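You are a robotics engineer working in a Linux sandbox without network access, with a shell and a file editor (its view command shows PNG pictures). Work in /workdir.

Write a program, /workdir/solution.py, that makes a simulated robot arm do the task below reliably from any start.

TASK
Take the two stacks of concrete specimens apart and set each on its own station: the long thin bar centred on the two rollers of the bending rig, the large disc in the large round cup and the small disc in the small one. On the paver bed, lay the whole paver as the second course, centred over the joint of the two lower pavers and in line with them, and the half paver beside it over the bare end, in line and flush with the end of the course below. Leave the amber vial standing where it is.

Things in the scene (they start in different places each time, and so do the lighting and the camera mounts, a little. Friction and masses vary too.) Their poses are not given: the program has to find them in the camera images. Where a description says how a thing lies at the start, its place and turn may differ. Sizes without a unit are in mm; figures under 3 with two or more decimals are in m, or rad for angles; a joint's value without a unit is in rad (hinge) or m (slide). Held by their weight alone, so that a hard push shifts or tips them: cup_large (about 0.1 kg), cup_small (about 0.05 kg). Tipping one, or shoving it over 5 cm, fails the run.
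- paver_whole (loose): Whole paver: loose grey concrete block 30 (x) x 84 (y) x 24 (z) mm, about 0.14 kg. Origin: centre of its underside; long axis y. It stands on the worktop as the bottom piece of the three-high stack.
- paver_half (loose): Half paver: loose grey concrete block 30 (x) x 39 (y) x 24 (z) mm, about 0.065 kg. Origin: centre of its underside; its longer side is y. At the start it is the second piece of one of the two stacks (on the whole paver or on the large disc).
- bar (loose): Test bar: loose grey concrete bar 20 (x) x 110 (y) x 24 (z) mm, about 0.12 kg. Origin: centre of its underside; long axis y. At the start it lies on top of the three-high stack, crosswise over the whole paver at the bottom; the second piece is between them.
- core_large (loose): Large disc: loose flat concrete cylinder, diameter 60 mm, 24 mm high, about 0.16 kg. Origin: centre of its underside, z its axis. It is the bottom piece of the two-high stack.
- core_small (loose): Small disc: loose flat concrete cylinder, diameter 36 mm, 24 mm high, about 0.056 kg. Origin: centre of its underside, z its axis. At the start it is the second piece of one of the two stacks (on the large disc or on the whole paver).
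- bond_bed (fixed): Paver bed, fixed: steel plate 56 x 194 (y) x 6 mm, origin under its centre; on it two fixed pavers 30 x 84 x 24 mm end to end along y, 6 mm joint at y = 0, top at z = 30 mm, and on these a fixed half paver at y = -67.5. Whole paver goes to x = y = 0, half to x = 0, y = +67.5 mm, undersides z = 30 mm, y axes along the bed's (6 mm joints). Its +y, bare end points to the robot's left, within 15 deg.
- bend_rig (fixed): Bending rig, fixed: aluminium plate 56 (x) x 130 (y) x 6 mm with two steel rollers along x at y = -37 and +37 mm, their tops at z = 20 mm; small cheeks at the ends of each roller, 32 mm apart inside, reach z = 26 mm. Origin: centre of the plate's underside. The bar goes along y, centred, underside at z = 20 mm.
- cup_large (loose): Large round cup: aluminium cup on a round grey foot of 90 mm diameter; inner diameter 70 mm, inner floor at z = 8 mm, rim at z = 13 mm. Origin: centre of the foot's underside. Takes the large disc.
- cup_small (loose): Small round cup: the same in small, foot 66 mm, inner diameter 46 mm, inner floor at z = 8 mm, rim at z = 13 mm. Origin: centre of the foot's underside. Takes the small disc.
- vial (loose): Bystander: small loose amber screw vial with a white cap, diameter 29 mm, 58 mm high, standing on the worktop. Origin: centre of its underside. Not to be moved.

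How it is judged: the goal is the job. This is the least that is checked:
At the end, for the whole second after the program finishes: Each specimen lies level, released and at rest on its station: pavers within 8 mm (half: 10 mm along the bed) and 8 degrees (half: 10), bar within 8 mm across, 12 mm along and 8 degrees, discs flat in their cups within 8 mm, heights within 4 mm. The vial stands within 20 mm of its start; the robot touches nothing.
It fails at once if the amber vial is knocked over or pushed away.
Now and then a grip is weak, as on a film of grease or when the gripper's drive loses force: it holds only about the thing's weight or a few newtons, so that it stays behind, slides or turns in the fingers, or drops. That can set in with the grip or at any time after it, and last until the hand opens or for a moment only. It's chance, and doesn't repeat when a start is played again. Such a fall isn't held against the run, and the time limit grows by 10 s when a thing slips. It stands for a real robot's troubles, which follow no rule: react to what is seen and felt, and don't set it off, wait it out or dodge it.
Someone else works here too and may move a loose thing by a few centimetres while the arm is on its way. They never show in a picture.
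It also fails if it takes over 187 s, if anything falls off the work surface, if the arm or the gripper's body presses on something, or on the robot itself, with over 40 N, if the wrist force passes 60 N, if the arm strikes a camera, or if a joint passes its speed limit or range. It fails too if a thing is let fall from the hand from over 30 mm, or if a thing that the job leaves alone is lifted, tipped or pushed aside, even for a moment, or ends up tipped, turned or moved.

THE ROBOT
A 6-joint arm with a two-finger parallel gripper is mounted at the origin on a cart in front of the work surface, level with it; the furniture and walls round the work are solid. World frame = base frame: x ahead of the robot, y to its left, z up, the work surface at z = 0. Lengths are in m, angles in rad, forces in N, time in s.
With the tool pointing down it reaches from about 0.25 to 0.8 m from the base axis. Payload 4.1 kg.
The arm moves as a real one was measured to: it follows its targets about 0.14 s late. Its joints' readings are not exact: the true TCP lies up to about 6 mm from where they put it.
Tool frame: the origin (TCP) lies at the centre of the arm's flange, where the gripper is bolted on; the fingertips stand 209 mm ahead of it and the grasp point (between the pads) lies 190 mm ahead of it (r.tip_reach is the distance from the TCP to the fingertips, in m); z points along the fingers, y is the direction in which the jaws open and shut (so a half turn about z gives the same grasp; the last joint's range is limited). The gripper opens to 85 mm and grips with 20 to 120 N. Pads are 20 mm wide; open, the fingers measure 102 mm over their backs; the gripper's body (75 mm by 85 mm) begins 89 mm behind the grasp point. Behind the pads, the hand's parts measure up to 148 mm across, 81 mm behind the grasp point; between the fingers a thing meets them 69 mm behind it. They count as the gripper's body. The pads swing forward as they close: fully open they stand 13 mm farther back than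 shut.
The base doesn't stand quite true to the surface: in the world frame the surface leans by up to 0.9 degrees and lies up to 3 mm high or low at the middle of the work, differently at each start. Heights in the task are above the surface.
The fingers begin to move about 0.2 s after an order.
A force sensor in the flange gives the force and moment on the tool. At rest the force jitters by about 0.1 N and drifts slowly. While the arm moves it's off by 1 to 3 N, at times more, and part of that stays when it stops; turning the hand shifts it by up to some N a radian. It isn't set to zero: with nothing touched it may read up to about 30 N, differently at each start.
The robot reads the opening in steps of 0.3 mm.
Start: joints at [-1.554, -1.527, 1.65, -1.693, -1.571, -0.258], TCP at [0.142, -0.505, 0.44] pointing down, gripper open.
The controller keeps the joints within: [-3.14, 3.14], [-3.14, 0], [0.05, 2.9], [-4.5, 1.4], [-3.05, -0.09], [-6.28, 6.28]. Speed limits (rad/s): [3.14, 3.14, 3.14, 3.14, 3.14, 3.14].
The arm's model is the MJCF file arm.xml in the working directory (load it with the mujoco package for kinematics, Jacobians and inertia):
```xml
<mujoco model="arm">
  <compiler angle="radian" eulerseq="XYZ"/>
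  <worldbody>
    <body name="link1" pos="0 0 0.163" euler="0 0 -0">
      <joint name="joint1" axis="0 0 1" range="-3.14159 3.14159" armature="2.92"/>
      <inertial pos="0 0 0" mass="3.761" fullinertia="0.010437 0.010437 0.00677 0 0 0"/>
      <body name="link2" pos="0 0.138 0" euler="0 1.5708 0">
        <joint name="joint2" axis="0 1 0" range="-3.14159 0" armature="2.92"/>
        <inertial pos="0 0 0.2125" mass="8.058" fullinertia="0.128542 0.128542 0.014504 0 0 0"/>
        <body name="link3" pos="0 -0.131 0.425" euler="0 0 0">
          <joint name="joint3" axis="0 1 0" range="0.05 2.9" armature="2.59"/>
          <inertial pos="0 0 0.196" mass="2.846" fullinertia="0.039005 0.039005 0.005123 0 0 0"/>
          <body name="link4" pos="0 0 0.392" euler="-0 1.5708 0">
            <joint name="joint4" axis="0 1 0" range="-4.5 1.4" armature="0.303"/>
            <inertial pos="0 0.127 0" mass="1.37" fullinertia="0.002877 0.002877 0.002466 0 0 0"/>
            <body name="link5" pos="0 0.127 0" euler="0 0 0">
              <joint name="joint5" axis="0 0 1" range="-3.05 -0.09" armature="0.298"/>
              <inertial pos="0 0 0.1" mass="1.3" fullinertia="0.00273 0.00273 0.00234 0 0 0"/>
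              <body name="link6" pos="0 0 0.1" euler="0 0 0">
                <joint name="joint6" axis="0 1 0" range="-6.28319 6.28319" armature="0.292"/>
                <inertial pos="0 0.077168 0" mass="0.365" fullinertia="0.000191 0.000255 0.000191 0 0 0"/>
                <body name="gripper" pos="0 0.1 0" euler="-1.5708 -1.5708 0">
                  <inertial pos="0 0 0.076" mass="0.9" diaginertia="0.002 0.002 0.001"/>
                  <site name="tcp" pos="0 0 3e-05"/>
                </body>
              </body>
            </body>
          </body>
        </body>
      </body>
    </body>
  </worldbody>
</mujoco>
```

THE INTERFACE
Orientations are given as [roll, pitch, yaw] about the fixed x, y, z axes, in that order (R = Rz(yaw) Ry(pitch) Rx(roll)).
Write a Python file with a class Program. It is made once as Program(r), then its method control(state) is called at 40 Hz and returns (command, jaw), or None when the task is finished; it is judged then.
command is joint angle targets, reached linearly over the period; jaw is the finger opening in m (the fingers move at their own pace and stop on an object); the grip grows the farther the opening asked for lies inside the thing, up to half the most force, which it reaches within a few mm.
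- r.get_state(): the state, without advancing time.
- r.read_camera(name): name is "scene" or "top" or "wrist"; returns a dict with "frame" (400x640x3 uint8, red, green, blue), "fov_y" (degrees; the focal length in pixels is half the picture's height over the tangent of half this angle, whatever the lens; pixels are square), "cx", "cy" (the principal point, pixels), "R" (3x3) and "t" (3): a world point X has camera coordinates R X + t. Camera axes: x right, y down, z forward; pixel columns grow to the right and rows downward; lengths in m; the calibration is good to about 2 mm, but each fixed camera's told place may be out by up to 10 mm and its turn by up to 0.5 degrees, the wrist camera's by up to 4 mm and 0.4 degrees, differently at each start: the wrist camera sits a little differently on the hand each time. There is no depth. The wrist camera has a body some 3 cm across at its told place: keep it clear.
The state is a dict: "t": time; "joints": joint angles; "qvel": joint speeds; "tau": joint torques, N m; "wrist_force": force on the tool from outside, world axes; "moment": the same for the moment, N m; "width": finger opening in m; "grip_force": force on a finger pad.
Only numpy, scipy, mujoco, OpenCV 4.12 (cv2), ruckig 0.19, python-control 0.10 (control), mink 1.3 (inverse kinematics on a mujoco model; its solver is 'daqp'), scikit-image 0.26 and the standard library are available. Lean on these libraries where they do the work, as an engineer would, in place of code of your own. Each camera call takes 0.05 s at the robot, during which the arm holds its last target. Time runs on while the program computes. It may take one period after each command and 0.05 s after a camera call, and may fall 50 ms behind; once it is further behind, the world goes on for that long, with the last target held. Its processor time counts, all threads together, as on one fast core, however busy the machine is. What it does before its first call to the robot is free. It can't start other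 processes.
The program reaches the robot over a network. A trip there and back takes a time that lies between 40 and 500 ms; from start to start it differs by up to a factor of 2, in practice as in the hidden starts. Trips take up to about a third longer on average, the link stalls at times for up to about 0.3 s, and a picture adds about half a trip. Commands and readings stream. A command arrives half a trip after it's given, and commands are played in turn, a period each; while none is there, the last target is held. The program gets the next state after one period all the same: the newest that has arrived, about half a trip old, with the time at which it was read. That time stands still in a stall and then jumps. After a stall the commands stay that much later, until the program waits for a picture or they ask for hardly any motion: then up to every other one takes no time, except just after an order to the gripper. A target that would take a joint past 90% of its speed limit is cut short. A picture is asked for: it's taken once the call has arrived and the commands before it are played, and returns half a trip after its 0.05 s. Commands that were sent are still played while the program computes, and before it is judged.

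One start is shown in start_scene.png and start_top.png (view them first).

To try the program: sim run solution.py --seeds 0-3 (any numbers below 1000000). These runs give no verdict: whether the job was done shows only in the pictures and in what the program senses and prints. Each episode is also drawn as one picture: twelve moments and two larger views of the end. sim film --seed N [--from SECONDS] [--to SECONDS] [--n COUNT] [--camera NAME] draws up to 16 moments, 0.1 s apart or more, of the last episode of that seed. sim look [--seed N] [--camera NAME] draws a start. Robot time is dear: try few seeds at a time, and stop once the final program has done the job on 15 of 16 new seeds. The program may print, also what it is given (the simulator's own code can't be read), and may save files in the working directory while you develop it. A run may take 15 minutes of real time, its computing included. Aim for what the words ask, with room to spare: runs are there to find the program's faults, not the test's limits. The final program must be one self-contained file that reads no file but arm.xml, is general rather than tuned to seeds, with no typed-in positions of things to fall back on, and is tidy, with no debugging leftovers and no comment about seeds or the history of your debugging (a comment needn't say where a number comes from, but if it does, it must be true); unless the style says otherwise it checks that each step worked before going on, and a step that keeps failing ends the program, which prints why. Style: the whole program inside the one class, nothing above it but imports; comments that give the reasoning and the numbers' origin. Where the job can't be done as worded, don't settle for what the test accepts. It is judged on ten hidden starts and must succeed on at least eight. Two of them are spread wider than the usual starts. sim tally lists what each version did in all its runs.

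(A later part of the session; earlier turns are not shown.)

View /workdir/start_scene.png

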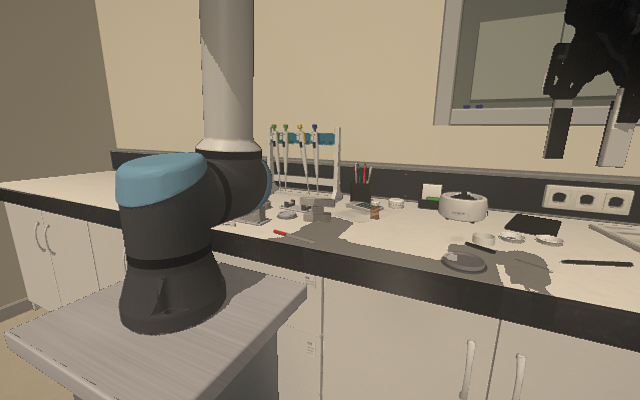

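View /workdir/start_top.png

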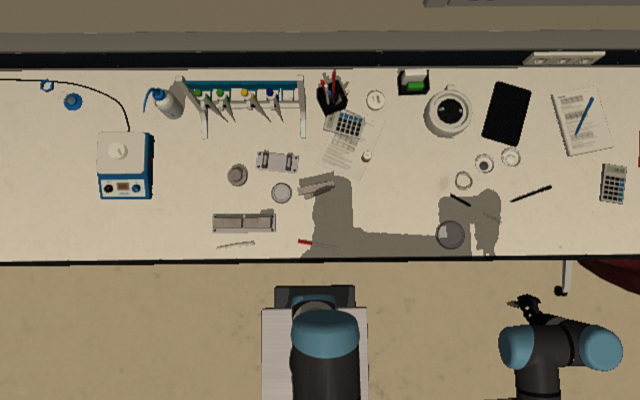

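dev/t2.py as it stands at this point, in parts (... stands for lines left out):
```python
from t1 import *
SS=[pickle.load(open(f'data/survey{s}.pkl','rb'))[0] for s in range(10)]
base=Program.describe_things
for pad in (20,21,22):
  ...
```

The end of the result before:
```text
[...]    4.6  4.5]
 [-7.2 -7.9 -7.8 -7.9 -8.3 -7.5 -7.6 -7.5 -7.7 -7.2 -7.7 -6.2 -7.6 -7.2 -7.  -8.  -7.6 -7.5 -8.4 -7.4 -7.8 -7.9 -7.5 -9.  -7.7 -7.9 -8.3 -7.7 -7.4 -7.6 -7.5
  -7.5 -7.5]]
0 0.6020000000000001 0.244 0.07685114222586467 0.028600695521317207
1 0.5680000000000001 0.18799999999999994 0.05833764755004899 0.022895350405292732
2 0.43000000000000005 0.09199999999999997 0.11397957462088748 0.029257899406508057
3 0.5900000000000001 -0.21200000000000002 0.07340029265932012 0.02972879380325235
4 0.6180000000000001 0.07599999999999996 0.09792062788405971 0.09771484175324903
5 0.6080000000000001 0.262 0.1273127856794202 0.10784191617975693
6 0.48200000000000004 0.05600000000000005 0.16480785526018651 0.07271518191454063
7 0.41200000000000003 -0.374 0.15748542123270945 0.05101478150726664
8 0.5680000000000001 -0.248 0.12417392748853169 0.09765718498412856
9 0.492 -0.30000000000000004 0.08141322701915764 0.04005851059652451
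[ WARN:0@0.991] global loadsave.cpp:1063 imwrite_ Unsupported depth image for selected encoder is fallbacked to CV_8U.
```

```bash
cd /workdir; cat > dev/mk0.py <<'EOF'
v=open('dev/vis.py').read()
body=v[v.index("    # ------------------------------------------------------------------ models"):]
head='''import cv2
import mink
import mujoco
import numpy as np
import ruckig
from scipy import fft, ndimage
from scipy.spatial.transform import Rotation
from types import SimpleNamespace


class Program:
    """Takes the two stacks apart and sets each specimen on its station.

    Everything is measured with the wrist camera, by fitting edge models of the known shapes. The
    arm's position error is then much the same for the camera as for the fingers and drops out, and
    the camera's place on the hand is measured from the fingers in its own picture. Each specimen is
    looked at again just before it is gripped, its station just before it is set down, and the two
    together afterwards; what is not right is done again.

    The job is written as generators: each yield is one control period. The hand's pose is the vector
    (x, y, z of the shut fingertips, tilt about x, tilt about y, yaw), with the axes of a held specimen:
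    x across the jaws, y along them, z up. The camera is on the -y side.
    """

    class Failed(Exception):
        """A step that kept failing; it ends the program."""

    class Retry(Exception):
        """A step that failed in a way that another attempt may put right."""

    PERIOD = 1 / 40
    TIME_LIMIT = 187.0
    HEIGHT = 0.024  # of every specimen
    # Width (across the jaws) and length of each specimen.
    SIZE = {"bar": (0.020, 0.110), "paver_whole": (0.030, 0.084), "paver_half": (0.030, 0.039),
            "core_large": (0.060, 0.060), "core_small": (0.036, 0.036)}
    # Each specimen's station, and where its origin belongs in the station's frame.
    GOAL = {"bar": ("bend_rig", (0, 0, 0.020)),
            "paver_whole": ("bond_bed", (0, 0, 0.030)), "paver_half": ("bond_bed", (0, 0.0675, 0.030)),
            "core_large": ("cup_large", (0, 0, 0.008)), "core_small": ("cup_small", (0, 0, 0.008))}
    DISCS = ("core_large", "core_small")
    ROUND = DISCS + ("cup_large", "cup_small", "vial")
    AREA = (0.29, -0.54), (0.74, 0.54)  # the part of the worktop that the survey covers
    TOOL = np.array([[0, -1, 0], [-1, 0, 0], [0, 0, -1.0]])  # the tool's axes in the hand's frame
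    OPEN = 0.085
    TIP_GAP = 0.008  # fingertips over a held specimen's underside: 3 mm clear of a cup's rim
    SAFE = 0.090  # fingertip height that clears the tallest thing, the 72 mm stack
    SEEN = 0.4  # least fit score that counts as having seen a thing

    def __init__(self, r):
        self.r = r
        self.build_models()
        self.arm = mink.Configuration(mujoco.MjModel.from_xml_path("arm.xml"))
        self.tcp_task = mink.FrameTask("tcp", "site", position_cost=1.0, orientation_cost=1.0)
        self.limits = [mink.ConfigurationLimit(self.arm.model)]
        self.state = r.get_state()
        self.joints = np.array(self.state["joints"])
        self.hand = self.measured_hand()
        self.jaw = self.OPEN
        self.things = {}  # name -> believed pose, of all that is not in the hand
        self.floor = np.zeros(3)  # the worktop: z = floor @ (1, x - 0.5, y)
        self.done = set()
        self.held = None
        self.mount_p = self.mount_R = None
        self.job = self.run()

    def control(self, state):
        self.state = state
        try:
            next(self.job)
        except StopIteration:
            return None
        return self.joints, self.jaw

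    def report(self, text):
        print(f"{self.state['t']:6.1f} s  {text}")

    # ------------------------------------------------------------------ the job

    def run(self):
        try:
            yield from self.first_survey()
            for _ in range(3):
                while len(self.done) < len(self.SIZE):
                    # Always the highest specimen next, so nothing lies on the one that is taken.
                    yield from self.deliver(max((n for n in self.SIZE if n not in self.done), key=self.level))
                yield from self.inspect_all()
                if len(self.done) == len(self.SIZE):
                    self.report("finished: all five specimens seen on their stations")
                    return
            raise self.Failed("specimens keep being found off their stations")
        except self.Failed as reason:
            self.report(f"giving up: {reason}")

    def level(self, name):
        p = self.things[name].p
        return round((p[2] - self.floor_at(p)) / 0.012)

    def deliver(self, name):
        """Bring one specimen to its station, trying again after a slip, a bump or a bad landing."""
        lost = False
        for _ in range(6):
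            try:
                if lost:
                    yield from self.find_lost(name)
                    if self.on_station(name):
                        break
                name = yield from self.locate(name)
                yield from self.pick(name)
                yield from self.place(name)
                yield from self.check(name)
                break
            except self.Retry as reason:
                self.report(f"{name}: {reason}")
                yield from self.back_off()
                lost = True
        else:
            raise self.Failed(f"six attempts at {name} went wrong")
        self.done.add(name)

    def back_off(self):
        """Let go of anything still in the fingers, low over its support, and rise clear."""
        if self.held:
            name, grip = self.held
            self.things[name] = self.in_world(self.hand, grip)
            self.held = None
        yield from self.move(self.at_height(max(self.hand[2], self.floor_at(self.hand) + self.SAFE)), 0.15)
        self.jaw = self.OPEN

    def locate(self, name):
        """Measure a specimen from one side and then from right above it, where the hand stays.

        The side view shows upright faces, which is all that tells grey from the grey beneath it.
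        Returns the name: the two second pieces swap if the survey had them the wrong way round.
        """
        for _ in range(3):
            pose = self.things[name]
            over = self.hover(name, pose)
            aside = over.copy()
            aside[:3] += self.turn(over[5]) @ [0, 0.045, 0.010] + [-0.08 if pose.p[0] > 0.46 else 0.08, 0, 0]
            self.jaw = self.OPEN
            yield from self.travel(aside)
            side = yield from self.look()
            self.track(name, [side])
            self.jaw = self.opening(name)
            yield from self.travel(self.hover(name, self.things[name]))
            top = yield from self.look()
            name = self.tell_seconds_apart(name, [side, top])
            both = self.track(name, [side, top])
            # If it was moved between the two pictures, the last one alone shows it better elsewhere.
            here = self.fit(name, both, [top], self.others(name), np.zeros(6), (2,))
            alone = self.find_near(name, [top], both)
            moved = np.linalg.norm((alone.p - both.p)[:2]) > 0.006 and alone.score > max(here.score + 0.15, self.SEEN)
            if moved:
                self.report(f"{name} has moved")
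                self.track(name, [top])
            elif both.score > self.SEEN:
                return name
            else:
                break
        raise self.Retry("not seen where it was")

    def tell_seconds_apart(self, name, views):
        pair = {"paver_half": "core_small", "core_small": "paver_half"}
        if self.seconds_known or name not in pair:
            return name
        pose, other = self.things[name], pair[name]
        elsewhere = self.things.pop(other)
        score = self.find_near(name, views, pose).score
        del self.things[name]
        if self.find_near(other, views, pose).score > max(score + 0.1, self.SEEN):
            name, other = other, name
        self.things[name], self.things[other] = pose, elsewhere
        return name

    def pick(self, name):
        pose, width = self.things[name], self.SIZE[name][0]
        grasp = self.grasp_for(name, pose)
        self.jaw = self.opening(name)
        above = grasp.copy()
        above[2] = max(self.hand[2] - 0.02, grasp[2] + 0.03)
        yield from self.move(above, 0.15)
        # Slow once the fingertips come level with the top, where a wrong aim would land them on it.
        above[2] = grasp[2] + 0.024
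        yield from self.move(above, 0.15)
        if (yield from self.feel_down(grasp[2], 0.03, 8.0)):
            raise self.Retry("the fingers met something on the way down")
        # Asking for 10 mm less gives the full grip, and the fingers close up if the piece is lost.
        yield from self.set_jaw(width - 0.010)
        if abs(self.state["width"] - width) > 0.003:
            found = self.state["width"]
            yield from self.set_jaw(min(max(found, width) + 0.020, self.OPEN))
            raise self.Retry(f"the jaws closed to {found * 1000:.0f} mm")
        self.seconds_known |= name in ("paver_half", "core_small")
        self.held = name, self.pose([0, 0, self.swing(width) - self.TIP_GAP])
        self.picked_at = self.things.pop(name)

    def place(self, name):
        station = self.GOAL[name][0]
        for _ in range(3):
            # Stop short of the station, so that the camera sees it past the specimen in the hand.
            aim = self.hand_for(self.goal_pose(name))
            aim[:3] += self.turn(aim[5]) @ [0, 0.045, 0.016]
            yield from self.carry(aim)
            view = yield from self.look()
            self.measure_grip(view)
            before = self.things[station]
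            after = self.track(station, [view])
            if after.score > self.SEEN and np.linalg.norm(after.p - before.p) < 0.012:
                break
            self.report(f"{station} has moved" if after.score > self.SEEN else f"{station} not seen")
        else:
            raise self.Failed(f"{station} cannot be found")
        aim = self.hand_for(self.goal_pose(name))
        yield from self.move(np.r_[aim[:2], self.hand[2], aim[3:]], 0.15)
        yield from self.move(self.at_height(aim[2] + 0.006), 0.12)
        touched = yield from self.feel_down(aim[2] - 0.008, 0.008, 3.0)
        self.things[name], self.held = self.in_world(self.hand, self.held[1]), None
        yield from self.set_jaw(self.SIZE[name][0] + 0.016)

    def check(self, name):
        yield from self.move(self.at_height(self.floor_at(self.hand) + self.SAFE), 0.15)
        self.jaw = self.OPEN
        view = yield from self.look()
        self.track(self.GOAL[name][0], [view])
        if self.track(name, [view]).score < self.SEEN:
            raise self.Retry("not seen on its station")
        if not self.on_station(name):
            raise self.Retry("not set down truly")

    def offset(self, name):
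        """A specimen's shift from its place (in the station's axes) and its turn from it."""
        station, place = self.GOAL[name]
        pose, base = self.things[name], self.things[station]
        turn = 0.0 if name in self.DISCS else self.half_turn(self.yaw_of(pose) - self.yaw_of(base))
        return base.R.T @ (pose.p - base.p) - place, turn

    def on_station(self, name, limit=0.004):
        """Within half the task's tolerance. A disc that near the middle is clear of its cup's rim."""
        shift, turn = self.offset(name)
        self.report(f"{name} lies {np.round(shift * 1000, 1)} mm and {np.degrees(turn):.1f} deg from its place")
        return bool(np.hypot(*shift[:2]) < limit and abs(shift[2]) < 0.006 and abs(turn) < np.radians(4)
                    and self.things[name].R[2, 2] > np.cos(np.radians(8)))

    def inspect_all(self):
        """A last look at everything, since a specimen may have been moved after it was checked."""
        if self.state["t"] > self.TIME_LIMIT - 15:
            return
        views = yield from self.survey()
        for name, (station, _) in self.GOAL.items():
            self.track(station, views)
            if self.track(name, views).score < self.SEEN or not self.on_station(name, 0.006):
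                self.done.discard(name)

    def find_lost(self, name):
        """Find a specimen that may have fallen: round where it was last known, then anywhere."""
        last = self.things[name].p
        views = []
        for dx, dy in ((-0.05, 0.07), (0.03, -0.01)):
            x = np.clip(last[0] + dx, 0.33, 0.63)
            yield from self.travel([x, last[1] + dy, self.floor_at(last) + 0.15, 0, 0, 0])
            views.append((yield from self.look()))
        pose = self.find_fallen(name, views, last[:2] - 0.11, last[:2] + 0.11)
        if pose.score < self.SEEN + 0.1:
            views = yield from self.survey()
            pose = self.find_fallen(name, views, *self.AREA)
        if pose.score < self.SEEN:
            raise self.Failed(f"{name} cannot be found")
        self.things[name] = pose
        self.track(self.GOAL[name][0], views) if self.distance(name, self.GOAL[name][0]) < 0.1 else None

    def distance(self, a, b):
        return np.linalg.norm((self.things[a].p - self.things[b].p)[:2])

    # ------------------------------------------------------------------ finding things

    def survey(self, calibrate=False):
        """Four overlapping pictures from 0.5 m up, the camera's wide side along the worktop."""
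        pictures, stops = [], (-0.3, -0.1, 0.1, 0.3)
        self.jaw = self.OPEN
        for y in stops if self.hand[1] < 0 else stops[::-1]:
            yield from self.travel([0.53, y, 0.31, 0, 0, np.pi / 2])
            pictures.append((yield from self.picture()))
        if calibrate:
            self.calibrate(pictures)
        return [self.view_of(picture) for picture in pictures]

    def first_survey(self):
        for attempt in range(2):
            views = yield from self.survey(calibrate=attempt == 0)
            missing = self.find_all(views)
            if not missing:
                return
        raise self.Failed(f"cannot find {', '.join(missing)}")

    def find_all(self, views):
        """Find the stations and the stacks. Returns the names of those that do not show."""
        things = self.things = {}
        # The worktop's lean and height, and the arm's error, add up to some 10 mm either way.
        heights, all_round = np.array([-0.006, 0, 0.006]), np.radians(np.arange(-90, 90, 5))
        for name, yaws in (("bond_bed", np.radians(np.arange(-24, 25, 3))), ("cup_large", [0]),
                           ("cup_small", [0]), ("bend_rig", all_round), ("core_large", [0])):
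            things[name] = self.best_fit(name, self.search(name, views, *self.AREA, heights, yaws, 10), views)
        # A plane through their undersides; the extra rows hold it near level if they stand in a line.
        rows = [[1, p.p[0] - 0.5, p.p[1]] for p in things.values()] + [[0, 0.2, 0], [0, 0, 0.2]]
        self.floor = np.linalg.lstsq(rows, [p.p[2] for p in things.values()] + [0, 0], rcond=None)[0]

        # The tall stack's bar and paver hide each other's edges, so they are judged as a pair.
        base, stacks = self.floor[0], []
        starts = self.search("bar", views, *self.AREA, heights + base + 2 * self.HEIGHT, all_round, 8)
        for start in self.search("paver_whole", views, *self.AREA, heights + base, all_round, 4):
            starts.append(self.pose(start.p + [0, 0, 2 * self.HEIGHT], R=start.R))
        for start in starts:
            things.pop("paver_whole", None)
            if self.collides("bar", start, self.others("bar")) or any(
                    np.linalg.norm(start.p - s[1].p) < 0.012 for s in stacks):
                continue
            things["bar"] = start
            for name, level in (("paver_whole", 0), ("bar", 2)):
                guess = self.pose([*start.p[:2], self.floor_at(start.p) + level * self.HEIGHT], R=start.R)
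                things[name] = self.find_near(name, views, guess, 0.014, 4)
            stacks.append((things["bar"].score + things["paver_whole"].score, things["bar"], things["paver_whole"]))
        _, things["bar"], things["paver_whole"] = max(stacks, key=lambda s: s[0])

        # The second piece on the large disc is in plain view; the other is under the bar.
        def on_top(name):
            return self.pose(things[name].p + [0, 0, self.HEIGHT], R=things[name].R)

        seconds = {name: self.find_near(name, views, on_top("core_large"), 0.014, 4)
                   for name in ("paver_half", "core_small")}
        hidden, shown = sorted(seconds, key=lambda name: seconds[name].score)
        things[shown], things[hidden] = seconds[shown], on_top("paver_whole")
        self.seconds_known = False
        things["vial"] = self.find_vial(views)
        return [name for name, pose in things.items() if pose.score < self.SEEN and name not in (hidden, "vial")]

    def find_vial(self, views):
        """The most amber spot (red over green over blue) away from the other things."""
        cell, low = 0.002, np.array(self.AREA[0])
        shape = tuple(((self.AREA[1] - low) / cell).astype(int)[::-1])
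        total, seen = np.zeros(shape), np.zeros(shape)
        for view in views:
            colour = np.log(cv2.blur(view.frame, (3, 3)).astype(np.float32) + 10)
            red, green, blue = cv2.split(colour - np.median(colour[:250:4, ::4], axis=(0, 1)))
            amber = np.maximum(np.minimum(red - green, green - blue), 0)
            amber, free = self.rectify(view, (amber, view.free), low, shape, cell, self.floor[0] + 0.02)
            total += amber * free
            seen += free
        taken = np.zeros(shape, np.uint8)
        for name, pose in self.things.items():
            points = (self.edges[name][0] @ pose.R.T + pose.p)[:, :2]
            cv2.fillConvexPoly(taken, cv2.convexHull(np.int32((points - low) / cell)), 1)
        amber = ndimage.gaussian_filter(total / (seen + 0.5), 3) * ~ndimage.binary_dilation(taken, iterations=8)
        p = low + cell * np.array(np.unravel_index(amber.argmax(), shape))[::-1]
        return self.pose([*p, self.floor_at(p)])

    def others(self, name):
        """All that may hide or back the named thing in a picture."""
        things = {n: pose for n, pose in self.things.items() if n != name}
        if self.held and self.held[0] != name:
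            things[self.held[0]] = self.in_world(self.hand, self.held[1])
        return things

    def collides(self, name, pose, others):
        """Whether a thing at this pose would lie well inside another, as a look-alike match does."""
        self.stage({**others, name: pose})
        body = self.scene.geom_bodyid - 1
        near = [self.body[n] for n, other in others.items() if np.linalg.norm(other.p - pose.p) < 0.17]
        first = np.flatnonzero(body == self.body[name])[0]
        return any(mujoco.mj_geomDistance(self.scene, self.scene_data, first, g, 0.01, None) < -0.008
                   for g in np.flatnonzero(np.isin(body, near)))

    def best_fit(self, name, starts, views, tilt=0.0, others=None):
        others = self.others(name) if others is None else others
        slack = [0.005, 0.005, 0.003, tilt, tilt, 0 if name in self.ROUND else 0.1]
        fits = sorted((self.fit(name, start, views, others, slack) for start in starts), key=lambda f: -f.score)
        return next((f for f in fits if not self.collides(name, f, others)), self.pose(starts[0].p, R=starts[0].R))

    def find_near(self, name, views, guess, radius=0.06, count=6):
        """The best fit at the guess's height, within a radius that covers being moved a few centimetres."""
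        yaw = self.yaw_of(guess)
        if name in ("bond_bed", "bend_rig"):
            return self.best_fit(name, [guess], views)
        yaws = [yaw] if name in self.ROUND else yaw + np.radians(np.arange(-90, 90, 5))
        starts = self.search(name, views, guess.p[:2] - radius, guess.p[:2] + radius, [guess.p[2]], yaws, count)
        return self.best_fit(name, starts + [guess], views)

    def track(self, name, views):
        """Bring the belief about a thing up to date, and about the specimen it lies on before it."""
        pose = self.things[name]
        if name in self.SIZE and self.level(name) >= 2 and name not in self.done:
            for base in ("paver_whole", "core_large"):
                if base != name and base in self.things and self.level(base) == 0 and self.distance(name, base) < 0.03:
                    found = self.find_near(base, views, self.things[base])
                    if found.score > self.SEEN:
                        self.things[base] = found
        found = self.find_near(name, views, pose)
        if found.score > self.SEEN:
            self.things[name] = found
        return found

    def find_fallen(self, name, views, low, high):
        """The best fit on any of the levels a specimen may land on, leaning or not."""
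        floor = self.floor_at(np.add(low, high) / 2)
        yaws = [0] if name in self.ROUND else np.radians(np.arange(-90, 90, 5))
        starts = []
        for levels, count in (((0, 0.008), 10), ((0.018, 0.026), 6), ((0.033, 0.048), 4)):
            starts += self.search(name, views, low, high, floor + np.array(levels), yaws, count)
        return self.best_fit(name, starts, views, tilt=0.05)

    def measure_grip(self, view):
        """See whether the specimen has slid or turned in the fingers, and allow for it if so."""
        name, grip = self.held
        others = self.others(name)
        as_gripped = self.fit(name, self.in_world(self.hand, grip), [view], others, [0.001] * 3 + [0.01] * 3)
        fits = []
        for drop in (0, 0.005, 0.010):
            for pitch in (-0.25, 0, 0.25):
                start = self.pose(grip.p - [0, 0, drop], R=grip.R @ Rotation.from_euler("x", pitch).as_matrix())
                fits.append(self.fit(name, self.in_world(self.hand, start), [view], others,
                                     [0.0005, 0.003, 0.004, 0.15, 0, 0.01]))
        best = max(fits, key=lambda f: f.score)
        if best.score > max(as_gripped.score + 0.15, self.SEEN):
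            R = self.rotation(self.hand)
            self.held = name, self.pose(R.T @ (best.p - self.hand[:3]), R=R.T @ best.R)
            self.report(f"{name} has shifted in the fingers")

    def floor_at(self, p):
        return self.floor @ [1, p[0] - 0.5, p[1]]

    # ------------------------------------------------------------------ camera

    def picture(self):
        """A wrist picture once the arm, which runs 0.14 s late, has come to rest."""
        for _ in range(12):
            yield
            self.watch_grip()
        picture = self.r.read_camera("wrist")
        yield
        self.watch_grip()
        f = picture["frame"].shape[0] / 2 / np.tan(np.radians(picture["fov_y"]) / 2)
        return SimpleNamespace(frame=picture["frame"], R=picture["R"], centre=-picture["R"].T @ picture["t"],
                               K=np.array([[f, 0, picture["cx"]], [0, f, picture["cy"]], [0, 0, 1]]),
                               hand=self.hand.copy(), width=self.state["width"])

    def look(self):
        return self.view_of((yield from self.picture()))

    def view_of(self, picture):
        centre = picture.centre + self.rotation(picture.hand) @ self.mount_error
        return self.make_view(picture.frame, picture.K, picture.R, centre, picture.width)

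    def calibrate(self, pictures):
        """Find how far the camera sits from its told place, from where the open fingers appear."""
        first = pictures[0]
        R = self.rotation(first.hand)
        self.mount_R, told = first.R @ R, R.T @ (first.centre - first.hand[:3])
        # The fingers stay put in the picture while the scene moves, so the brightest of all the
        # pictures shows them against clean worktop. Only their front halves have a simple shape.
        view = self.make_view(np.max([p.frame for p in pictures], 0), first.K, self.mount_R, told, None)
        view.free[312:] = 0
        tips, steps = np.array([0, 0, self.swing(self.OPEN)]), (-0.003, 0, 0.003)
        fits = [self.fit("fingers", self.pose(tips + [x, y, 0]), [view], {}, [0.004] * 3 + [0] * 3, (6, 4, 3, 2, 2, 2))
                for x in steps for y in steps]
        best = max(fits, key=lambda f: f.score)
        if best.score < self.SEEN:
            raise self.Failed("the fingers do not show in the wrist camera")
        self.mount_error = tips - best.p
        self.mount_p = told + self.mount_error

    # ------------------------------------------------------------------ hand poses

    @staticmethod
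    def half_turn(angle, low=-np.pi / 2):
        """The angle, give or take half turns, in the range from low upwards."""
        return (angle - low) % np.pi + low

    def rotation(self, hand):
        return Rotation.from_euler("zxy", [hand[5], hand[3], hand[4]]).as_matrix()

    def in_world(self, hand, grip):
        R = self.rotation(hand)
        return self.pose(hand[:3] + R @ grip.p, R=R @ grip.R)

    def hand_vector(self, p, R):
        yaw, tilt_x, tilt_y = Rotation.from_matrix(R).as_euler("zxy")
        return np.r_[p, tilt_x, tilt_y, yaw]

    def hand_for(self, pose):
        """The hand pose that puts the held specimen at this pose."""
        grip = self.held[1]
        R = pose.R @ grip.R.T
        return self.hand_vector(pose.p - R @ grip.p, R)

    def at_height(self, z):
        return np.r_[self.hand[:2], z, self.hand[3:]]

    def swing(self, width):
        """How far the fingertips stand back at an opening: 13 mm when open, on an arc."""
        return 0.013 * (max(width, 0) / self.OPEN) ** 2.5

    def opening(self, name):
        return min(self.SIZE[name][0] + 0.026, self.OPEN)

    def obstacles(self, but=()):
        return np.vstack([self.edges[n][0][::3] @ pose.R.T + pose.p for n, pose in self.things.items() if n not in but])

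    def hand_yaw(self, name, pose):
        """The jaws' direction for a specimen at a pose; the camera never points at the back of the bench."""
        if name not in self.DISCS:
            return self.half_turn(self.yaw_of(pose), -0.7 * np.pi)
        # A disc can be held any way round: keep the fingers up to 25 mm clear of its neighbours.
        points = self.obstacles(but=(name, self.GOAL[name][0]))
        points = points[points[:, 2] > pose.p[2] + 0.004, :2]

        def merit(yaw):
            fingers = pose.p[:2] + np.outer([-1, 1], self.turn(yaw)[:2, 0]) * (self.opening(name) / 2 + 0.008)
            gap = np.linalg.norm(points[:, None] - fingers, axis=2).min(initial=1.0)
            return min(gap - 0.012, 0.025) - 0.004 * abs(yaw)

        return max(np.radians(np.arange(-105, 46, 15)), key=merit)

    def goal_pose(self, name):
        station, place = self.GOAL[name]
        pose = self.pose(self.things[station].p + self.things[station].R @ place, R=self.things[station].R)
        return self.pose(pose.p, self.hand_yaw(name, pose))

    def grasp_for(self, name, pose):
        R = self.turn(self.hand_yaw(name, pose))
        return self.hand_vector(pose.p + R @ [0, 0, self.TIP_GAP - self.swing(self.SIZE[name][0])], R)

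    def hover(self, name, pose):
        return np.r_[pose.p[:2], self.floor_at(pose.p) + self.SAFE, 0, 0, self.hand_yaw(name, pose)]

    # ------------------------------------------------------------------ motion

    def measured_hand(self):
        self.arm.update(np.array(self.state["joints"]))
        tcp = self.arm.get_transform_frame_to_world("tcp", "site")
        R = tcp.rotation().as_matrix()
        return self.hand_vector(tcp.translation() + R[:, 2] * self.r.tip_reach, R @ self.TOOL.T)

    def command(self, hand):
        R = self.rotation(hand) @ self.TOOL
        self.tcp_task.set_target(mink.SE3.from_rotation_and_translation(
            mink.SO3.from_matrix(R), hand[:3] - R[:, 2] * self.r.tip_reach))
        self.arm.update(self.joints)
        for _ in range(2):
            self.arm.integrate_inplace(mink.solve_ik(self.arm, [self.tcp_task], 1.0, "daqp", 1e-6, limits=self.limits), 1.0)
        if np.linalg.norm(self.tcp_task.compute_error(self.arm)) > 0.005:
            raise self.Failed(f"{np.round(hand[:3], 2)} is out of reach")
        self.hand, self.joints = hand, self.arm.q

    def watch_grip(self):
        """The fingers close up when the specimen leaves them."""
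        if self.held and self.state["width"] < self.SIZE[self.held[0]][0] - 0.005:
            (name, grip), self.held = self.held, None
            self.things[name] = self.in_world(self.measured_hand(), grip)
            raise self.Retry("it slipped out of the fingers")

    def follow(self, path, speed):
        """Run along a list of hand poses from rest to rest. A radian of turn counts as 0.25 m of travel."""
        path = np.array(path, float)
        steps = np.linalg.norm(np.diff(path, axis=0) * [1, 1, 1, 0.25, 0.25, 0.25], axis=1)
        along = np.r_[0, np.cumsum(steps)]
        if along[-1] < 1e-5:
            return
        plan, profile = ruckig.InputParameter(1), ruckig.Trajectory(1)
        plan.target_position, plan.max_velocity = [along[-1]], [speed]
        plan.max_acceleration, plan.max_jerk = [0.7 if self.held else 1.2], [8.0]
        ruckig.Ruckig(1).calculate(plan, profile)
        for t in np.arange(self.PERIOD, profile.duration + self.PERIOD, self.PERIOD):
            s = profile.at_time(min(t, profile.duration))[0][0]
            self.command(np.array([np.interp(s, along, column) for column in path.T]))
            yield
            self.watch_grip()

    def move(self, goal, speed):
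        yield from self.follow([self.hand, goal], speed)

    def travel(self, goal):
        """Move the empty hand, which is always above everything by now."""
        yield from self.move(goal, 0.45)

    def carry(self, goal):
        """Take the held specimen to a hand pose, as low as is safe and over as little as possible.

        A grip can fail at any time, and a short fall onto bare worktop leaves the specimen upright.
        """
        name, grip = self.held
        width, length = self.SIZE[name]
        half = np.array([width / 2 + 0.015, length / 2])  # the specimen and the fingers round it
        points, u = self.obstacles(), np.linspace(0, 1, 60)[:, None]
        start, goal = self.hand, np.array(goal)
        chord = goal[:2] - start[:2]
        options = []
        for bend in (0, -0.06, 0.06, -0.12, 0.12):
            path = start + u * (goal - start)
            path[:, :2] += bend * np.sin(np.pi * u) * [-chord[1], chord[0]] / max(np.linalg.norm(chord), 0.3)
            if bend and (path[:, 0].min() < min(0.38, start[0], goal[0]) or path[:, 0].max() > max(0.63, start[0], goal[0])):
                continue
            gaps = np.array([np.linalg.norm(np.maximum(np.abs((points - h[:3]) @ self.turn(h[5]))[:, :2] - half, 0), axis=1)
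                             for h in path])
            step = np.linalg.norm(np.diff(path[:, :2], axis=0), axis=1).mean()
            to_vial = np.linalg.norm(path[:, :2] - self.things["vial"].p[:2], axis=1) - length / 2
            cost = step * np.sum(1 + 2 * (gaps.min(1) < 0.01) + 10 * np.clip(1 - to_vial / 0.07, 0, 1))
            options.append((cost, path, gaps, step))
        _, path, gaps, step = min(options, key=lambda option: option[0])
        # Pass 14 mm over whatever is within 40 mm (it may have been moved), and 35 mm over the
        # worktop and the small things on it; climb and sink no steeper than 1 in 1.5.
        floor = np.array([self.floor_at(h) for h in path])
        hang = -(self.edges[name][0] @ grip.R.T + grip.p)[:, 2].min()
        need = np.maximum(np.where(gaps < 0.04, points[:, 2], -1).max(1) + 0.014, floor + 0.035) + hang
        need[0], need[-1] = max(need[0], start[2]), max(need[-1], goal[2])
        index = np.arange(len(path))
        path[:, 2] = (need - np.abs(index[:, None] - index) * step / 1.5).max(1)
        path[1:-1, 2] = ndimage.gaussian_filter1d(path[:, 2], 1.0, mode="nearest")[1:-1]
        yield from self.move(path[0], 0.15)
        yield from self.follow(path, 0.22)

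    def feel_down(self, z, speed, force):
        """Sink to height z, or until pushed back by this force. Returns whether that happened."""
        readings = []
        for _ in range(8):
            yield
            readings.append(self.state["wrist_force"][2])
        rest = np.mean(readings)
        for _ in range(int((self.hand[2] - z) / speed / self.PERIOD) + 60):
            self.command(self.at_height(max(self.hand[2] - speed * self.PERIOD, z)))
            yield
            self.watch_grip()
            height = self.measured_hand()[2]
            if self.state["wrist_force"][2] - rest > force:
                # The commands are ahead of this reading by the network's delay: take that back.
                yield from self.move(self.at_height(height), 0.05)
                return True
            if height < z + 0.0005:
                break
        return False

    def set_jaw(self, opening):
        """Order an opening and wait until the fingers have moved and stopped again."""
        self.jaw, start = opening, self.state["width"]
        since, width = self.state["t"], start
        for _ in range(100):
            yield
            if abs(self.state["width"] - width) > 0.0005:
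                since, width = self.state["t"], self.state["width"]
            if abs(width - start) > 0.002 and self.state["t"] - since > 0.15:
                break

'''
body=body.replace('''        # The open fingers, origin between the tips, z up: black pads on dark grey backs.''','''        # The open fingers in the hand's axes, origin between the tips: black pads on dark grey backs.''')
body=body.replace("box(0, 43.5 * j, 0, 45, 20, 1.5, 0.05)","box(43.5 * j, 0, 0, 45, 1.5, 20, 0.05)").replace("box(0, 47 * j, 0, 45, 20, 5.5,","box(47 * j, 0, 0, 45, 5.5, 20,")
a=body.index("            tip, gap = self.tip_reach");b=body.index("        return SimpleNamespace(frame=frame")
body=body[:a]+'''            tip, gap = self.swing(width), width / 2 - 0.001
            for side in (-1, 1):
                for part in ([(gap, -0.001), (gap + 0.010, -0.001), (gap + 0.016, 0.06), (gap, 0.06)],
                             [(gap, 0.036), (gap + 0.020, 0.036), (0.078, 0.085), (0, 0.085)]):
                    hull = np.array([(side * x, y, tip + z) for x, z in part for y in (-0.013, 0.013)])
                    uv = (hull - self.mount_p) @ (K @ self.mount_R).T
                    cv2.fillConvexPoly(free, cv2.convexHull(np.int32(uv[:, :2] / uv[:, 2:])), 0)
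'''+body[b:]
a=body.index("    def tip_reach");b=body.index("    @staticmethod\n    def project")
body=body[:a]+body[b:]
a=body.index("            P = view.K @ view.R\n            H =");b=body.index("            free = cv2.erode")
body=body[:a]+"            log, free = self.rectify(view, (view.log, view.free), corner, shape, cell, z)\n"+body[b:]
body=body.replace("    def edge_map(",'''    @staticmethod
    def rectify(view, images, corner, shape, cell, z):
        """A view's images as maps of the level plane z: columns along x, rows along y."""
        P = view.K @ view.R
        H = np.c_[P[:, 0] * cell, P[:, 1] * cell, P @ ([*corner, z] - view.centre)]
        return [cv2.warpPerspective(image, H, shape[::-1], flags=cv2.WARP_INVERSE_MAP | cv2.INTER_LINEAR)
                for image in images]

    def edge_map(''')
open('solution.py','w').write(head+body)
EOF
python dev/mk0.py
cat > dev/hooks.py <<'E'

import pickle,time,copy,os
Base=Program
class Program(Base):
    def __init__(s,r):
        s.pics=[];s.trace=[];s.calls=[];s.notes=[]
        super().__init__(r)
    def picture(s):
        p=yield from super().picture()
        p.t=s.state['t'];p.things=copy.deepcopy(s.things);p.held=copy.deepcopy(s.held);p.floor=s.floor.copy();s.pics.append(p);return p
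    def view_of(s,p):
        v=super().view_of(p);v.i=[q is p for q in s.pics].index(True);return v
    def track(s,name,views):
        b=s.things[name].p.copy();f=super().track(name,views)
        s.notes.append('%6.1f   track %s %s sc %.2f d %s yaw %.1f'%(s.state['t'],name,[v.i for v in views],f.score,np.round((f.p-b)*1000,1),np.degrees(s.yaw_of(f))));return f
    def report(s,t):
        s.notes.append(f"{s.state['t']:6.1f} s  {t}")
        if 'lies' not in t or len(s.done)<5:super().report(t)
    def find_all(s,v):
        t=time.process_time();m=super().find_all(v)
        s.notes.append('survey %.1fs floor %s mount %s '%(time.process_time()-t,s.floor.round(4),(s.mount_error*1000).round(1))+' '.join('%s %s %.2f'%(n,(p.p*1000).round(),p.score) for n,p in s.things.items()));return m
    def feel_down(s,z,*a):
        z0=s.hand[2];n=len(s.trace);r=yield from super().feel_down(z,*a)
        s.notes.append('%6.1f   feel %s from %.1f end %.1f above limit'%(s.state['t'],r,(z0-z)*1000,(s.hand[2]-z)*1000));return r
    def control(s,st):
        try:o=super().control(st)
        except Exception:
            import traceback;print(traceback.format_exc());o=None
        s.trace.append((st,s.hand.copy(),s.jaw,s.joints.copy()))
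        if o is None:
            n='data/r_%d.pkl'%int(s.pics[0].frame.sum());print(n)
            pickle.dump(dict(pics=s.pics,trace=s.trace,notes=s.notes,things=s.things),open(n,'wb'))
        return o
E
cat > dev/go.sh <<'E'
cd /workdir; cat solution.py dev/hooks.py > dev/dbg.py; sim run dev/dbg.py --seeds $1 > dev/last.log; grep -v printed: dev/last.log
python - <<'P'
import re,os,pickle
for blk in re.split(r'(?m)^(?=seed \d+:)',open('dev/last.log').read()):
    m=re.match(r'seed (\d+):.*?(data/r_\d+.pkl)',blk,re.S)
    if m:
        f=f'data/run{m[1]}.pkl';os.rename(m[2],f);open(f'data/run{m[1]}.txt','w').write('\n'.join(pickle.load(open(f,'rb'))['notes'])+'\n')
P
E
cat > dev/off.py <<'E'
import sys,pickle,time;sys.path.insert(0,'.')
from solution import *
np.set_printoptions(precision=4,suppress=True,linewidth=160);cv2.setNumThreads(1)
class R:
    tip_reach=.2085
    def get_state(s):return dict(t=0,joints=[-1.554,-1.527,1.65,-1.693,-1.571,-.258],width=.085)
def draw(P,v,things,sc=1.5):
    a=cv2.resize(np.clip(v.frame[:,:,::-1]*1.5*(.75+.25*v.free[...,None]),0,255).astype('u1'),None,fx=sc,fy=sc,interpolation=cv2.INTER_CUBIC)
    P.stage(things)
    for k,(n,p) in enumerate(things.items()):
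        l,_,w=P.expected_edges(n,p,v)
        for u in P.project(v,l@p.R.T+p.p):cv2.circle(a,tuple(np.int32(((u+.5)*sc-.5)*8)),6,[(0,0,255),(0,255,0),(255,0,0),(0,255,255),(255,0,255),(255,255,0),(0,128,255)][P.body[n]%7],-1,cv2.LINE_AA,3)
    return a
def load(s):
    P=Program(R());D=pickle.load(open(f'data/run{s}.pkl','rb'));P.calibrate(D['pics'][:4]);return P,D
def old(s):
    P=Program(R());out=[]
    for c in pickle.load(open(f'data/survey{s}.pkl','rb'))[0]:
        P.state=c['st'];f=200/np.tan(np.radians(c['fov_y']/2))
        out.append(SimpleNamespace(frame=c['frame'],R=c['R'],centre=-c['R'].T@c['t'],K=np.array([[f,0,c['cx']],[0,f,c['cy']],[0,0,1]]),hand=P.measured_hand(),width=.085))
    P.calibrate(out);return P,out
def sheet(ims,n,f='m.png'):
    ims=ims+[ims[0]*0]*(-len(ims)%n);cv2.imwrite(f,np.vstack([np.hstack(ims[i:i+n]) for i in range(0,len(ims),n)]))
E
cat > dev/t5.py <<'E'
from off import *
ims=[]
for s in range(10):
    P,pics=old(s);V=[P.view_of(p) for p in pics];t=time.process_time();m=P.find_all(V)
    print(s,m,'%.1f'%(time.process_time()-t),P.mount_error*1000,P.floor,' '.join('%s %.2f'%(n,p.score) for n,p in P.things.items()),P.things['vial'].p)
    ims.append(np.hstack([draw(P,V[k],P.things,1)[:330] for k in(2,1,0)]))
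sheet(ims[4:],1)
E
python dev/t5.py
```

View /workdir/m.png

```text
0 [] 2.0 [ 0.4698 -2.6912 -2.1646] [0.0054 0.0023 0.0033] bond_bed 0.71 cup_large 0.80 cup_small 0.80 bend_rig 0.61 core_large 0.78 bar 0.66 paver_whole 0.72 paver_half 0.74 core_small 0.00 vial 0.00 [0.602  0.242  0.0065]
1 [] 2.0 [-3.3542 -2.0542 -1.4237] [ 0.0019 -0.0017 -0.0095] bond_bed 0.73 cup_large 0.84 cup_small 0.73 bend_rig 0.55 core_large 0.80 bar 0.84 paver_whole 0.64 core_small 0.82 paver_half 0.00 vial 0.00 [ 0.568  0.186 -0.   ]
2 [] 1.9 [-0.1637 -3.5081 -0.6556] [ 0.0017  0.0046 -0.0028] bond_bed 0.69 cup_large 0.82 cup_small 0.87 bend_rig 0.62 core_large 0.78 bar 0.83 paver_whole 0.88 core_small 0.76 paver_half 0.00 vial 0.00 [0.43   0.092  0.0011]
3 [] 1.9 [-0.6473 -0.3237 -2.6497] [0.0021 0.007  0.0018] bond_bed 0.70 cup_large 0.80 cup_small 0.83 bend_rig 0.73 core_large 0.84 bar 0.74 paver_whole 0.74 core_small 0.70 paver_half 0.00 vial 0.00 [ 0.59   -0.212   0.0024]
4 [] 2.0 [-0.621   0.3065  1.8677] [ 0.006  -0.0035 -0.0041] bond_bed 0.63 cup_large 0.78 cup_small 0.84 bend_rig 0.62 core_large 0.85 bar 0.56 paver_whole 0.69 paver_half 0.82 core_small 0.00 vial 0.00 [ 0.646  -0.2     0.0063]
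5 [] 1.9 [0.1909 2.2504 0.3902] [ 0.0026 -0.0012  0.0025] bond_bed 0.66 cup_large 0.81 cup_small 0.88 bend_rig 0.62 core_large 0.81 bar 0.87 paver_whole 0.59 core_small 0.80 paver_half 0.00 vial 0.00 [0.61   0.262  0.0031]
6 [] 2.0 [ 0.5159 -0.636  -3.7788] [ 0.0056 -0.0048  0.0009] bond_bed 0.52 cup_large 0.81 cup_small 0.73 bend_rig 0.63 core_large 0.84 bar 0.50 paver_whole 0.69 paver_half 0.75 core_small 0.00 vial 0.00 [0.484  0.056  0.0057]
7 [] 1.8 [-1.7071 -0.7321 -2.0478] [0.0043 0.0035 0.0039] bond_bed 0.67 cup_large 0.78 cup_small 0.75 bend_rig 0.65 core_large 0.74 bar 0.72 paver_whole 0.71 core_small 0.82 paver_half 0.00 vial 0.00 [ 0.414  -0.372   0.0026]
8 [] 2.0 [-2.1126 -1.5481 -1.7631] [ 0.0023 -0.0059 -0.0075] bond_bed 0.75 cup_large 0.83 cup_small 0.77 bend_rig 0.64 core_large 0.87 bar 0.84 paver_whole 0.84 core_small 0.86 paver_half 0.00 vial 0.00 [ 0.568  -0.246   0.0038]
9 [] 2.0 [ 0.9126 -0.2033 -1.7181] [ 0.0021  0.0046 -0.0091] bond_bed 0.56 cup_large 0.82 cup_small 0.84 bend_rig 0.62 core_large 0.85 bar 0.88 paver_whole 0.67 core_small 0.85 paver_half 0.00 vial 0.00 [ 0.492  -0.3     0.0049]
```

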